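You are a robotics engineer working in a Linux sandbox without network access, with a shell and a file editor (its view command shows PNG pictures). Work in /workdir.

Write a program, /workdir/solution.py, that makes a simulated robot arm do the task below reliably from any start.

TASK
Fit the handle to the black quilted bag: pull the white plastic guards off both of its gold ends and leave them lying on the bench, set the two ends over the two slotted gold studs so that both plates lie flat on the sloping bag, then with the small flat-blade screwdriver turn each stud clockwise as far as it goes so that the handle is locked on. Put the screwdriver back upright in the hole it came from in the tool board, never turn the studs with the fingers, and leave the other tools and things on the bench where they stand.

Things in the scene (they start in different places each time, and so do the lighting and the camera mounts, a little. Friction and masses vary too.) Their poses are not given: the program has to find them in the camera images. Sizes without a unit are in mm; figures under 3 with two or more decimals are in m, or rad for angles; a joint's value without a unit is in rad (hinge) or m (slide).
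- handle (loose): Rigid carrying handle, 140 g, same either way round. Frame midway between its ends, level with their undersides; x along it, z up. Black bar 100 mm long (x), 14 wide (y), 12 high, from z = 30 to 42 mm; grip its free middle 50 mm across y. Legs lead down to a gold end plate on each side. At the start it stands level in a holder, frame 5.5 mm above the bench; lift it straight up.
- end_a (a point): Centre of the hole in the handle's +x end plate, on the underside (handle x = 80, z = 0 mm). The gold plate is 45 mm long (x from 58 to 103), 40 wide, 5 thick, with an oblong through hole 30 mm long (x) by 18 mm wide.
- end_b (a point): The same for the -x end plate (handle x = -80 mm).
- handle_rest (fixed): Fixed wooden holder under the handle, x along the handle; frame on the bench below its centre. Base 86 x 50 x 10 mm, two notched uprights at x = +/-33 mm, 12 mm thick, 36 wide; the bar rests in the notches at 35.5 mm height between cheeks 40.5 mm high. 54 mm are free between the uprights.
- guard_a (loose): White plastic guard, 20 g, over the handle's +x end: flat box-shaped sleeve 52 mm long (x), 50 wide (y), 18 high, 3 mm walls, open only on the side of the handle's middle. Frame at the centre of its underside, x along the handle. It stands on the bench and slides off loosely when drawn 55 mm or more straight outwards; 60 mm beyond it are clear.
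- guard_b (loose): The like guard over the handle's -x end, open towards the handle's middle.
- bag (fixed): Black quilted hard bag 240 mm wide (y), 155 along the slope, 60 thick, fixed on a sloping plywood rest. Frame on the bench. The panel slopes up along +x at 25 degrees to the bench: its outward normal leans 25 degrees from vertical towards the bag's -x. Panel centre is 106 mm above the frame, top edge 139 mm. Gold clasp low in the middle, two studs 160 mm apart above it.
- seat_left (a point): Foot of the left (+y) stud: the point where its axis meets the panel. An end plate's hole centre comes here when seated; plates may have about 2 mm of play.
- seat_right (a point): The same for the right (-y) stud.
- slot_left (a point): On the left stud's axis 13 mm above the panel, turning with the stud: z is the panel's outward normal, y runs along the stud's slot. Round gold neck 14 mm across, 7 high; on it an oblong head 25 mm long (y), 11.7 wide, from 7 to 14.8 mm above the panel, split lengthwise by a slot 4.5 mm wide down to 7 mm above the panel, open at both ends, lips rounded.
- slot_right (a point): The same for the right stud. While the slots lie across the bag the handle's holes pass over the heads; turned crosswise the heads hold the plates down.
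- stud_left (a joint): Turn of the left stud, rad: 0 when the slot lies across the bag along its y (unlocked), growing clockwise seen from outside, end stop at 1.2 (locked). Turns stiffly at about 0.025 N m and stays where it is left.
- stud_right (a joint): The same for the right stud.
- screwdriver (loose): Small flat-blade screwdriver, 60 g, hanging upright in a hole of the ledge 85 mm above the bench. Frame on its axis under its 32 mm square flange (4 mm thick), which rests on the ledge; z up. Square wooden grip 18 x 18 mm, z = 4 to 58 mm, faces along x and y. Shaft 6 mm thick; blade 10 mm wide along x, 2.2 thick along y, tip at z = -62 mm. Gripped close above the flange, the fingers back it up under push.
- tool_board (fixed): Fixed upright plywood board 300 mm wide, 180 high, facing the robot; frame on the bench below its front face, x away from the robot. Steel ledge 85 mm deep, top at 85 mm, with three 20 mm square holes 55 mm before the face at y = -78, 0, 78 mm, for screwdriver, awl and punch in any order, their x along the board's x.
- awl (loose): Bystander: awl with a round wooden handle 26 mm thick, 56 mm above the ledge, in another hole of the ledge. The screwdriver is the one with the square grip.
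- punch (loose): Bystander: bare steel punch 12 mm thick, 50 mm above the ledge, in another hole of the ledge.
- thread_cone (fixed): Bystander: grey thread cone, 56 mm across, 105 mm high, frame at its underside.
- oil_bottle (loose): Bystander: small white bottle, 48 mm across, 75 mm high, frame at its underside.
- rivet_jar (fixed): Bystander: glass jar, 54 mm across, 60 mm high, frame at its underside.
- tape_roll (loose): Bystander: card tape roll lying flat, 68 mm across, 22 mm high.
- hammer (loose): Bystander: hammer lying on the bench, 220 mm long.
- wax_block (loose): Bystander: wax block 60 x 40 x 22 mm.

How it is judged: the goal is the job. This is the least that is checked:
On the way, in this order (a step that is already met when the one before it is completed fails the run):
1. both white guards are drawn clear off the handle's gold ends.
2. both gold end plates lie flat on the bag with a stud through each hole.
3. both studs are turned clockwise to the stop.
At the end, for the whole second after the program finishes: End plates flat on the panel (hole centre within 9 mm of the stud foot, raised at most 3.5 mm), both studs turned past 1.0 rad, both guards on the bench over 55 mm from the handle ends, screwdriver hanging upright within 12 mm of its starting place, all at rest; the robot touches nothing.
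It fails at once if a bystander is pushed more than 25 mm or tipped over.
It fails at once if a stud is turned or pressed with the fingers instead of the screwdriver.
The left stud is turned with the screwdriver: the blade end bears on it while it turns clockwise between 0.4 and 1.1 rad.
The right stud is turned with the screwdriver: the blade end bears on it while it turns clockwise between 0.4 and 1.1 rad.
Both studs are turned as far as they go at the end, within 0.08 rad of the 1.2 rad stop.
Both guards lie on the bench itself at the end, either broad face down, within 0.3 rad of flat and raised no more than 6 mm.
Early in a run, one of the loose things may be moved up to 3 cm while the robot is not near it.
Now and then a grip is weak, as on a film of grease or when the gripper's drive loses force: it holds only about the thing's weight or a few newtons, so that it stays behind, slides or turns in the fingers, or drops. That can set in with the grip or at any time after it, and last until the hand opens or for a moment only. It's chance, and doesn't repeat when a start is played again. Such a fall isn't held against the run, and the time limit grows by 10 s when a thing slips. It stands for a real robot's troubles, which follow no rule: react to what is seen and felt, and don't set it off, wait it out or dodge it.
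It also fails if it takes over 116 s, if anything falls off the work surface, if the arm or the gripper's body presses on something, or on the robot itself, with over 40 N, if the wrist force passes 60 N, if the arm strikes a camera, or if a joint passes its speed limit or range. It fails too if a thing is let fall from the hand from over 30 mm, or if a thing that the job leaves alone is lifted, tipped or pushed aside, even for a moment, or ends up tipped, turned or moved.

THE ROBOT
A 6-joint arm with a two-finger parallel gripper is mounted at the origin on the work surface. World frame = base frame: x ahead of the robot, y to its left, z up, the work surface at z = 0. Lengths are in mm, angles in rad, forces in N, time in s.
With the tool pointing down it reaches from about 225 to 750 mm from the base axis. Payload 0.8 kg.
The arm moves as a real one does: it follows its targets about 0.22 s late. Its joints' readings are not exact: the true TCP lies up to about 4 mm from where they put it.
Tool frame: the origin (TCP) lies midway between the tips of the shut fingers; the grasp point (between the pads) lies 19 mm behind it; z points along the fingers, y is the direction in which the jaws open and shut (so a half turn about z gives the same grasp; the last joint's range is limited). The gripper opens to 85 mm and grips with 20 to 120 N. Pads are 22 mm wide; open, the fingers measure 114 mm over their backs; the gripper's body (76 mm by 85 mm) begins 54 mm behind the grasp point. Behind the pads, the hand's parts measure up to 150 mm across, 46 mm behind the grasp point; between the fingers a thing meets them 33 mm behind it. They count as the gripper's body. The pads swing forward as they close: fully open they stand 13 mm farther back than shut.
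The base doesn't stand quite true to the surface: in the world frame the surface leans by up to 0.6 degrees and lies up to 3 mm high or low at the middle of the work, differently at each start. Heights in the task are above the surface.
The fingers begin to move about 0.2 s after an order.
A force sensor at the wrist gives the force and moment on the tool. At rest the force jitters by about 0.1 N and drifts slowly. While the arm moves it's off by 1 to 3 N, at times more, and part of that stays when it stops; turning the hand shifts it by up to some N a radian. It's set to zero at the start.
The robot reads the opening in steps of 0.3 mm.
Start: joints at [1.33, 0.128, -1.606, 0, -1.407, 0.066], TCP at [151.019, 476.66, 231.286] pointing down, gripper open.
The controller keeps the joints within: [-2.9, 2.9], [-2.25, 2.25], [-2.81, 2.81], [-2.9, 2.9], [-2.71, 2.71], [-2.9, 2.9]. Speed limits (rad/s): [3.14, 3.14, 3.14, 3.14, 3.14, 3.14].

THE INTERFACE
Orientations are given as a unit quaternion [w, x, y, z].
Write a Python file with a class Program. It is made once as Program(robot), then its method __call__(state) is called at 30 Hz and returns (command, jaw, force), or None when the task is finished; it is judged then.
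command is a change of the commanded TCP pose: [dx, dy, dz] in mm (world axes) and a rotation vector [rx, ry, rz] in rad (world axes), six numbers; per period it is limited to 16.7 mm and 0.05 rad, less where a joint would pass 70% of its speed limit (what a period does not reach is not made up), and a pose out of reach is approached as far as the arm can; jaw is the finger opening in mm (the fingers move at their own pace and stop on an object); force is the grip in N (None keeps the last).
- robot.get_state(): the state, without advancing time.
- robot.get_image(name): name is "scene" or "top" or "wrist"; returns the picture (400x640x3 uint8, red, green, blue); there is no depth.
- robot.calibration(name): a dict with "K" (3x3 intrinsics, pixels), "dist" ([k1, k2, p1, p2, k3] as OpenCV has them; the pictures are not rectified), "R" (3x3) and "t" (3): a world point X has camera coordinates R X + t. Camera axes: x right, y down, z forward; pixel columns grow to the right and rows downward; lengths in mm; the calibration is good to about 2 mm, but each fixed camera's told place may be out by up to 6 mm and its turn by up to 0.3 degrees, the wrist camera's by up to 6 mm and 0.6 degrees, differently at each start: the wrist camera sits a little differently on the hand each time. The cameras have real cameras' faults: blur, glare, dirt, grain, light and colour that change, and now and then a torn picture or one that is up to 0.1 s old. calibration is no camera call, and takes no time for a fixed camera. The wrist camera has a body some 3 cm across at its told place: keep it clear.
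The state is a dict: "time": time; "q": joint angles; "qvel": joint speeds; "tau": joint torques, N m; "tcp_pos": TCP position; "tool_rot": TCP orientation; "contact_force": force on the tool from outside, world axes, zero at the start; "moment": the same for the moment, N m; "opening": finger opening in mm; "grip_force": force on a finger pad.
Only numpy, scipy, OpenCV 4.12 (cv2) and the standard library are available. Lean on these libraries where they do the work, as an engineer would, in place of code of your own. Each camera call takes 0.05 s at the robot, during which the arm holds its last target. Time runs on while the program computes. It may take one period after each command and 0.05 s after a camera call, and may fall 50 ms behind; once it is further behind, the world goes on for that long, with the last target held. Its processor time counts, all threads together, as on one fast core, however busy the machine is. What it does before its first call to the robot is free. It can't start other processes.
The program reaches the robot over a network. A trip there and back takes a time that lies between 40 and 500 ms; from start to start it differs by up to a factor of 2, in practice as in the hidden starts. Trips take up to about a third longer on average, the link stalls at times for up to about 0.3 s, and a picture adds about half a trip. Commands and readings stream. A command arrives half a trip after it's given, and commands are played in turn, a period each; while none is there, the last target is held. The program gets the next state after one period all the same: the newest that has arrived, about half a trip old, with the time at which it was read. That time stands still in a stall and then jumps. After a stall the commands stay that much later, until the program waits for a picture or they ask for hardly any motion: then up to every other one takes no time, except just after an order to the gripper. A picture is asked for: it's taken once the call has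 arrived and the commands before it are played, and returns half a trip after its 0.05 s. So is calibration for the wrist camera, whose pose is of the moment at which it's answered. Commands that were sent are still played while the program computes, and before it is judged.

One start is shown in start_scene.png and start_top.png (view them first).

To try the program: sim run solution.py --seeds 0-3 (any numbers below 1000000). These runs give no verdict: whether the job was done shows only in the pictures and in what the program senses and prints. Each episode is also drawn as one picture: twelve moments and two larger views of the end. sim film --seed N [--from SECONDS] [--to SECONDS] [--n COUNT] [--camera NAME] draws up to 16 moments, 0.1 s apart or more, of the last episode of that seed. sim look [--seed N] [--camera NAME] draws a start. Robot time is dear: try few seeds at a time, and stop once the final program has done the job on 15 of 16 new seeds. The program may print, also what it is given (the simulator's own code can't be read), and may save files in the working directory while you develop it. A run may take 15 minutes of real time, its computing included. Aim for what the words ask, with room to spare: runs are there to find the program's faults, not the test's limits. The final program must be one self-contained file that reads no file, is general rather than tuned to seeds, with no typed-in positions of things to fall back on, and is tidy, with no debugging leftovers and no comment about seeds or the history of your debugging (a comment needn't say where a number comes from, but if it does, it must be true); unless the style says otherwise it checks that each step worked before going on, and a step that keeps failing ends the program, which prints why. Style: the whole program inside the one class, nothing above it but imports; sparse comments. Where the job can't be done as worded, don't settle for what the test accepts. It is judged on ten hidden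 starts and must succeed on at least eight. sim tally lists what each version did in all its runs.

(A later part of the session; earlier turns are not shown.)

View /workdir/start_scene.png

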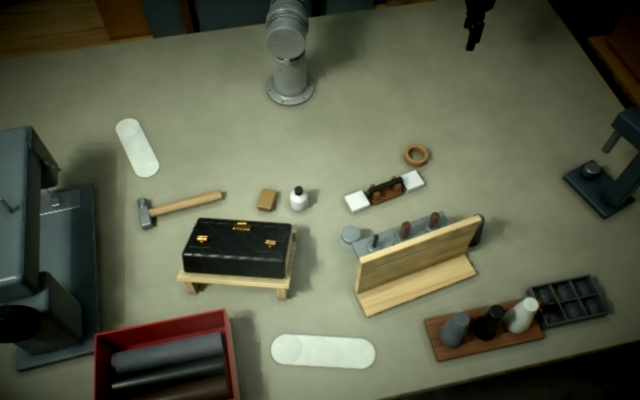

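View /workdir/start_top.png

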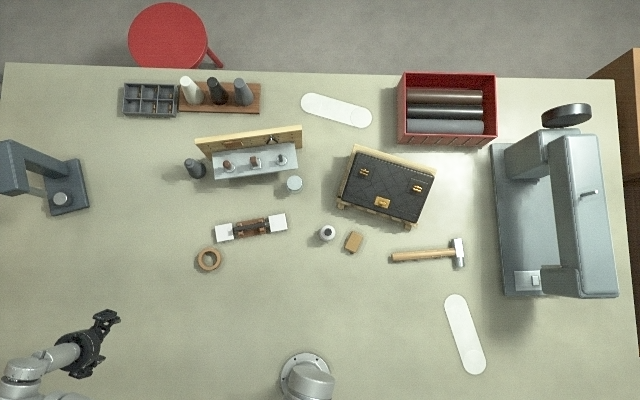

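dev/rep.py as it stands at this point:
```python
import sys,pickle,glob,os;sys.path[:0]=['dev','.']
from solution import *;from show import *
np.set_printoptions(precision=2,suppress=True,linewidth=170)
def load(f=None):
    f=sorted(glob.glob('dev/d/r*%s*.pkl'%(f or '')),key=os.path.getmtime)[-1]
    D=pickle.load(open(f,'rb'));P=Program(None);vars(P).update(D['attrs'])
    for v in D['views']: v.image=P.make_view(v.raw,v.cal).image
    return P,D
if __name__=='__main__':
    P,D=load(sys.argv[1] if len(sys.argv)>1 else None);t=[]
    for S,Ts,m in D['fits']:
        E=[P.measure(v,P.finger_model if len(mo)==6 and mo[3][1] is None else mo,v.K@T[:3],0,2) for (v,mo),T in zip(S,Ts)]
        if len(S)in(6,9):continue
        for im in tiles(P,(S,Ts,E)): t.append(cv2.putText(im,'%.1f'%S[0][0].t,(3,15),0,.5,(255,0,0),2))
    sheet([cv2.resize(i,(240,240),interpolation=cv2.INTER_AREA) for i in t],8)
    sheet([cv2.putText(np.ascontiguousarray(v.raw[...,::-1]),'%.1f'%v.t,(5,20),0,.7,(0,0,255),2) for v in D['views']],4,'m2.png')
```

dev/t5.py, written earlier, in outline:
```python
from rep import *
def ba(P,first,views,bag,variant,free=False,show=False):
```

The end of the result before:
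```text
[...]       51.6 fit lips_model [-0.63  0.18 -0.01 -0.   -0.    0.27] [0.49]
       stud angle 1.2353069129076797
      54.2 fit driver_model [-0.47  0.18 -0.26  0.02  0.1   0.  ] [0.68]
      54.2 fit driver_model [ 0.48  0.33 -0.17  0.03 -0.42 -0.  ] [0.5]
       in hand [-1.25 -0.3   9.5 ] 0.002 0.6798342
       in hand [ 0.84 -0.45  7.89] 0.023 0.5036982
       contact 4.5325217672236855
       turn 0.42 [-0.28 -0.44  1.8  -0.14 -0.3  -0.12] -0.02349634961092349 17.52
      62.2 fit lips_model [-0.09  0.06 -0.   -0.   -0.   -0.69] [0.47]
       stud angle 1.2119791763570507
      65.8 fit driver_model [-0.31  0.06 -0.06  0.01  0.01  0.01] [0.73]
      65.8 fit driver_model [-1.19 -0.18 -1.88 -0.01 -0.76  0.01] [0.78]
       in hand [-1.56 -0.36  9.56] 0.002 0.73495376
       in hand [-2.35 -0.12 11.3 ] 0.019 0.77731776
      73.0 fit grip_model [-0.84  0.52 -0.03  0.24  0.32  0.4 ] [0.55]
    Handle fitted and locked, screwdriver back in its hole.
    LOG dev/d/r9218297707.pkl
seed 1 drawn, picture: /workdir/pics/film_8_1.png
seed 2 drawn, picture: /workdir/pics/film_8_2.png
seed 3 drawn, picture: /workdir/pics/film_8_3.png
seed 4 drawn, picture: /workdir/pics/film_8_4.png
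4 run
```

```bash
cd /workdir; cat > dev/t7.py <<'E'
from rep import *
t=[];u=[]
for f in ('297738','297142','297518','297707'):
    P,D=load(f);row=[]
    for S,Ts,m in D['fits']:
        if len(S)==12: u+=tiles(P,(S[:11],Ts,[P.measure(v,mo,v.K@T[:3],0,2) for (v,mo),T in zip(S[:11],Ts)]),175)
        if len(S)==1 and len(S[0][1])==1 and S[0][1][0][1]==P.DARK and len(S[0][1][0][0])<60 and len(row)<6:
            v,mo=S[0];row+=tiles(P,(S,Ts,[P.measure(v,mo,v.K@Ts[0][:3],0,2)]))
    t+=row
sheet(t,6);sheet(u,11,'m2.png')
E
python3 dev/t7.py
```

View /workdir/m.png

View /workdir/m2.png

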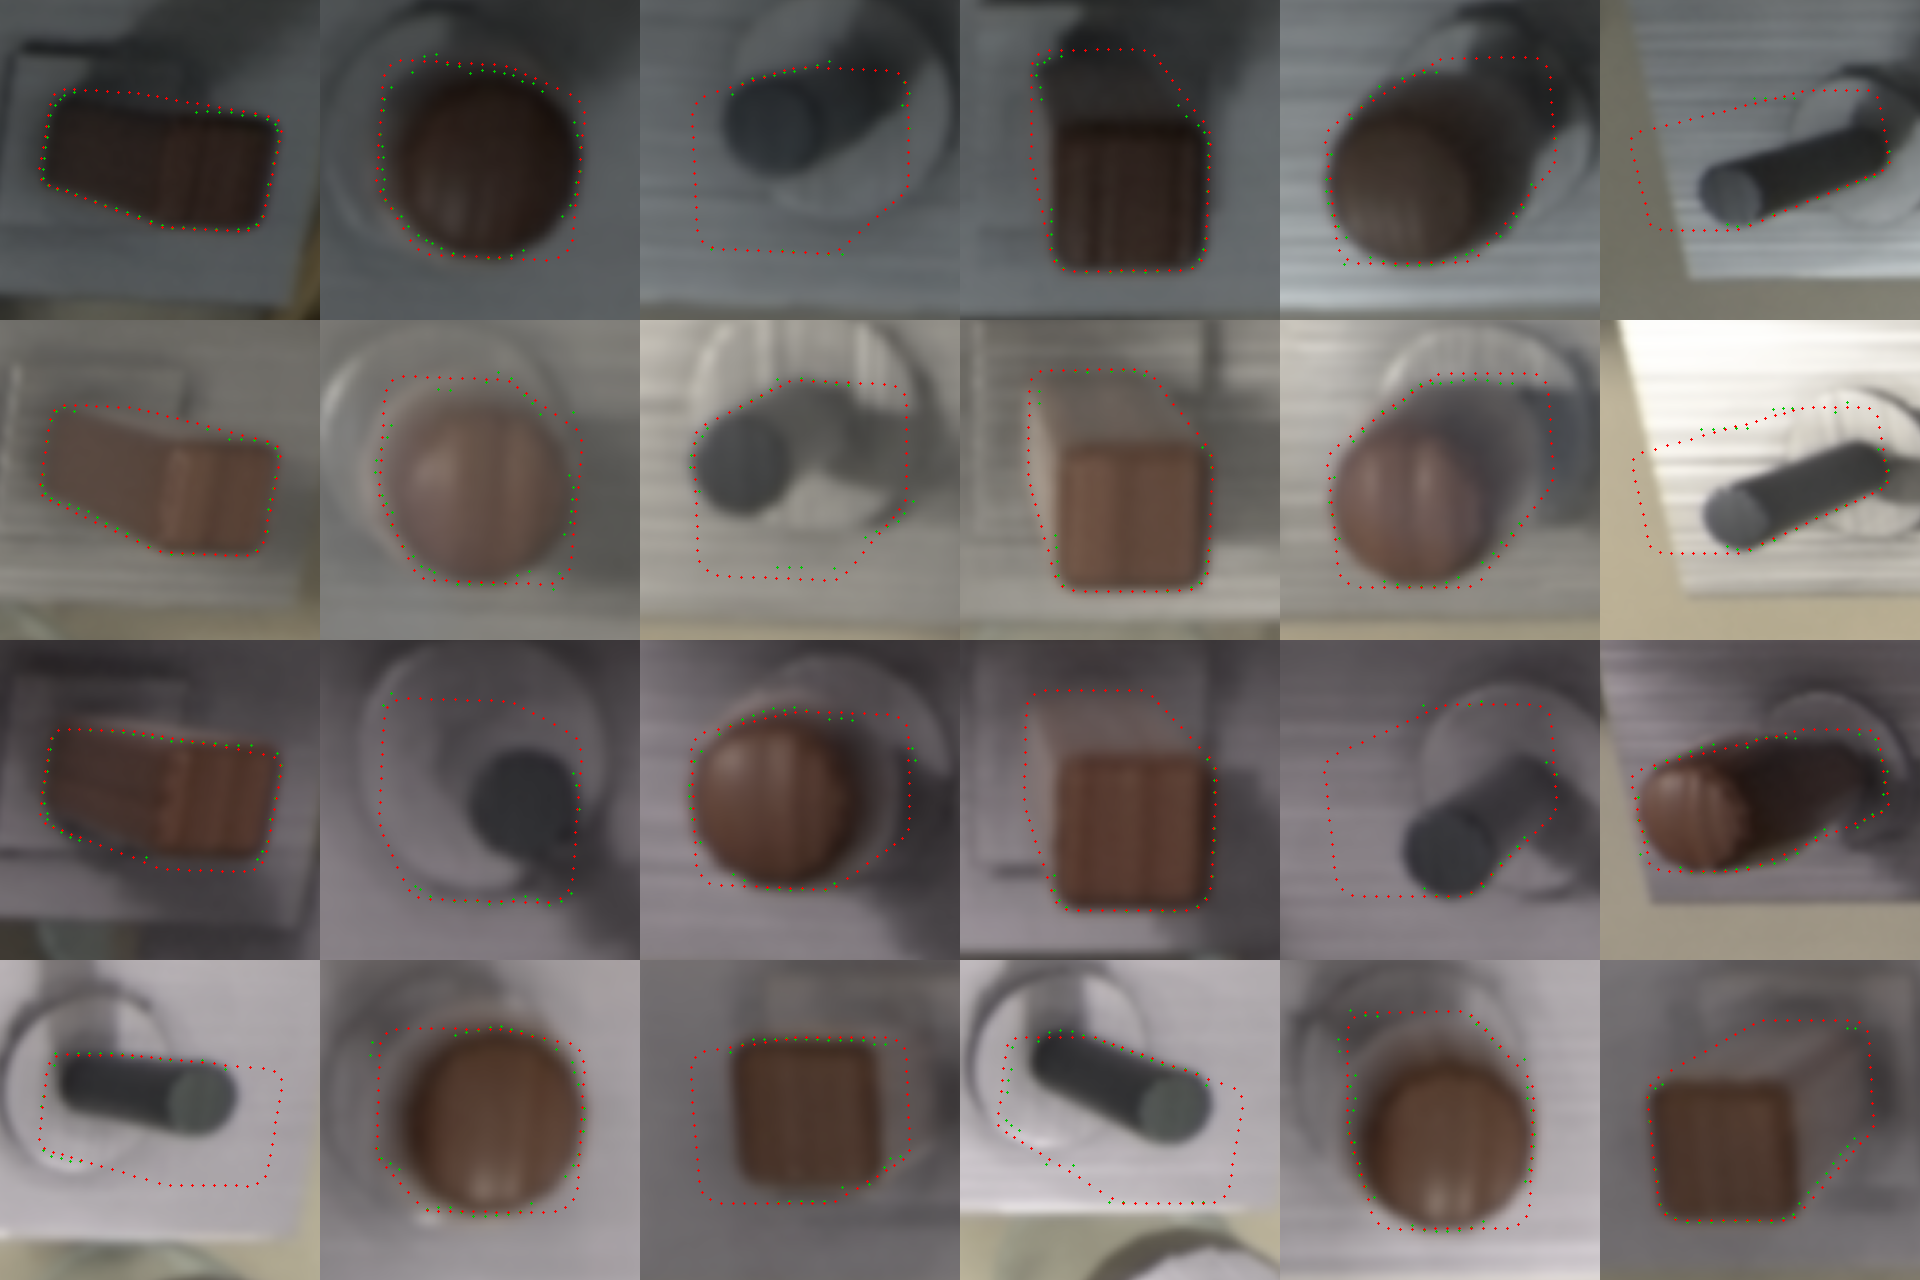

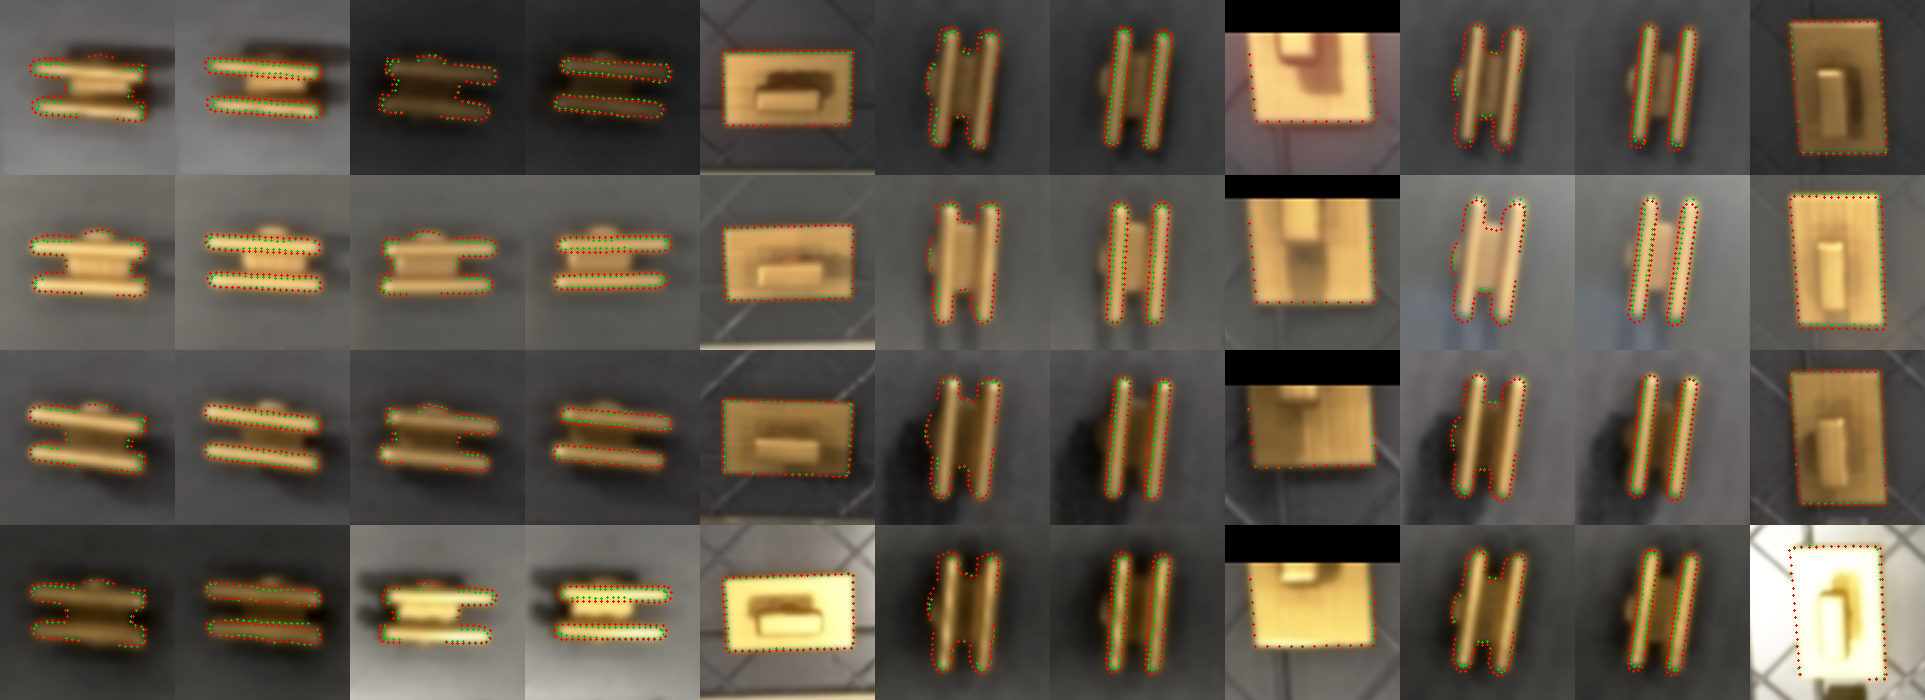

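```bash
cd /workdir; cat > dev/t8.py <<'E'
from rep import *
import t5,sys
from t5 import ba
R={'0':'342793','11':'996116','1':'297738','2':'297142','3':'297518','4':'297707'}
t=[]
for sd,f in R.items():
    P,D=load(f);print('seed',sd);m0=P.mount
    for w,l in ((3.2,24.6),(2.6,24)):
        P.lips_model=[(P.slab(x,0,w,l,13.5,radius=w/2-.1),P.SHINE) for x in(-4.05,4.05)]
        ba(P,D['views'][0],D['views'][3:6],P.bag@P.frame(z=2*(sd=='11')),'lc')
    P.mount=m0
    holes=[(S[0][0],np.linalg.inv(P.extrinsic(S[0][0]))@Ts[0]) for S,Ts,m in D['fits'] if len(S)==1 and len(S[0][1][0][0])==4 and abs(np.ptp(S[0][1][0][0][:,1])-250)<1]
    board=holes[0][1];t0=holes[0][0].t
    for v in [v for v in D['views'] if t0<=v.t<t0+(1.6 if sd!='0' else .1)]:
        o=[]
        for cue in (P.ANY,(.5,-.6,-.6)):
            sq=[(P.slab(0,0,17.4,17.4,57.5,radius=2),cue)];ci=[(P.slab(0,0,22,22,48,radius=10.99),cue)]
            r=[]
            for y in(-78,0,78):
                T,s=P.scan(v,sq,board@P.frame(-55,y,85),np.arange(-4,4.1,.5),np.arange(-4,4.1,.5),[0],[0],[0],[0])
                T,q=P.fit([v],sq,T,[1,1,.3,.002,.002,.02],reaches=(2,1.5))
                uv,n=P.outline(v,sq,v.K@(P.extrinsic(v)@T)[:3])[1:3];c=np.tile(cue,(len(uv),1))
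                a=P.contrast(v,uv[:,None],n,c)[:,0];b=abs(P.contrast(v,uv[:,None],n[:,::-1]*(1,-1),c)[:,0])
                r.append((q,np.mean((a-2*b)/(abs(a)+2*b+5)),*(np.linalg.inv(board@P.frame(-55,y,85))@T)[:2,3]))
            r=np.array(r);o.append('%s %s %s'%(r[:,0],r[:,1],r[r[:,1].argmax(),2:]))
        print('    ',*o,sep=' | ')
E
python3 dev/t8.py
```

```text
seed 0
  lc [ 3.11 -1.78  2.46 -0.26  0.19  0.52] [ 0.01 -0.35  0.9  -0.43  0.18 -0.06] [0.89 3.99]  0.81
  lc [ 3.05 -1.75  2.58 -0.3   0.18  0.51] [ 0.13 -0.47  0.84 -0.48  0.32 -0.09] [0.82 4.02]  0.76
     | [0.21 0.48 0.62] [-0.19  0.16  0.35] [ 0.37 -2.14] | [0.14 0.25 0.58] [-0.16 -0.01  0.32] [ 0.37 -2.12]
seed 11
  lc [ 4.67 -1.89 -0.3   0.58  0.16  0.14] [-0.49 -0.79 -0.55 -0.03 -0.4   0.03] [2.69 1.78]  0.78
  lc [ 4.65 -1.92 -0.23  0.57  0.15  0.07] [-0.37 -0.68 -0.54 -0.09 -0.31  0.19] [3.16 1.39]  0.89
     | [0.39 0.42 0.94] [0.07 0.01 0.6 ] [-0.64 -0.68] | [0.39 0.28 0.93] [ 0.03 -0.03  0.59] [-0.64 -0.69]
     | [0.53 0.41 0.89] [0.   0.   0.58] [-0.33  0.53] | [0.24 0.19 0.86] [-0.12 -0.18  0.56] [-0.31  0.53]
seed 1
  lc [ 1.79  4.05  2.13  0.   -0.29  0.37] [ 0.23  0.28  0.58  0.04 -0.32  0.05] [4.   4.97]  0.79
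  lc [ 1.83  4.02  2.12  0.06 -0.31  0.39] [ 0.29  0.21  0.63 -0.07 -0.19 -0.06] [4.24 4.67]  0.89
     | [0.68 0.34 0.3 ] [ 0.39  0.13 -0.02] [1.16 1.53] | [0.66 0.35 0.2 ] [ 0.37  0.14 -0.07] [1.16 1.63]
     | [0.89 0.38 0.52] [0.56 0.08 0.09] [ 2.34 -1.47] | [0.84 0.38 0.12] [ 0.55  0.04 -0.2 ] [ 2.36 -1.45]
seed 2
  lc [ 4.66 -1.16  0.08  0.62 -0.06 -0.04] [-0.15  0.06 -0.67  0.54 -0.06  0.07] [4.05 0.29]  0.84
  lc [ 4.75 -1.23 -0.09  0.58 -0.15 -0.09] [-0.13  0.07  0.03  0.68 -0.19  0.12] [3.97 0.48]  0.9
     | [0.65 0.35 0.31] [ 0.37  0.04 -0.17] [-0.18  0.38] | [0.66 0.28 0.21] [ 0.35  0.08 -0.2 ] [-0.16  0.56]
     | [0.88 0.37 0.63] [0.56 0.11 0.23] [ 0.42 -2.47] | [0.87 0.23 0.21] [ 0.59  0.05 -0.14] [ 0.4  -2.47]
seed 3
  lc [-0.81 -0.22  3.29 -0.1  -0.03  0.33] [ 0.22  0.02  0.24 -0.27 -0.16 -0.05] [5.28 3.36]  0.86
  lc [-0.73 -0.25  3.31 -0.07 -0.06  0.31] [ 0.28  0.09  0.47 -0.26 -0.16 -0.04] [5.44 3.72]  0.94
     | [0.65 0.34 0.44] [0.35 0.06 0.07] [-0.71  0.56] | [0.62 0.2  0.36] [ 0.32 -0.14  0.01] [-0.64  0.75]
     | [0.88 0.34 0.4 ] [ 0.52 -0.02  0.12] [ 0.26 -1.7 ] | [0.87 0.15 0.15] [ 0.56 -0.27 -0.07] [ 0.3  -1.67]
seed 4
  lc [-1.13 -0.2  -3.6   0.11  0.18  0.38] [-0.03 -0.14 -0.17  0.13 -0.02  0.  ] [5.87 2.26]  0.79
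  lc [-1.06 -0.25 -3.74  0.15  0.13  0.33] [-0.03 -0.05  0.46  0.22 -0.1   0.05] [6.17 2.82]  0.85
     | [0.22 0.5  0.81] [-0.08  0.14  0.48] [ 0.23 -0.62] | [0.16 0.44 0.81] [-0.13  0.16  0.51] [ 0.26 -0.63]
     | [0.3  0.49 0.85] [-0.1   0.11  0.57] [ 1.57 -1.05] | [0.11 0.4  0.8 ] [-0.12  0.13  0.58] [ 1.54 -1.07]
```

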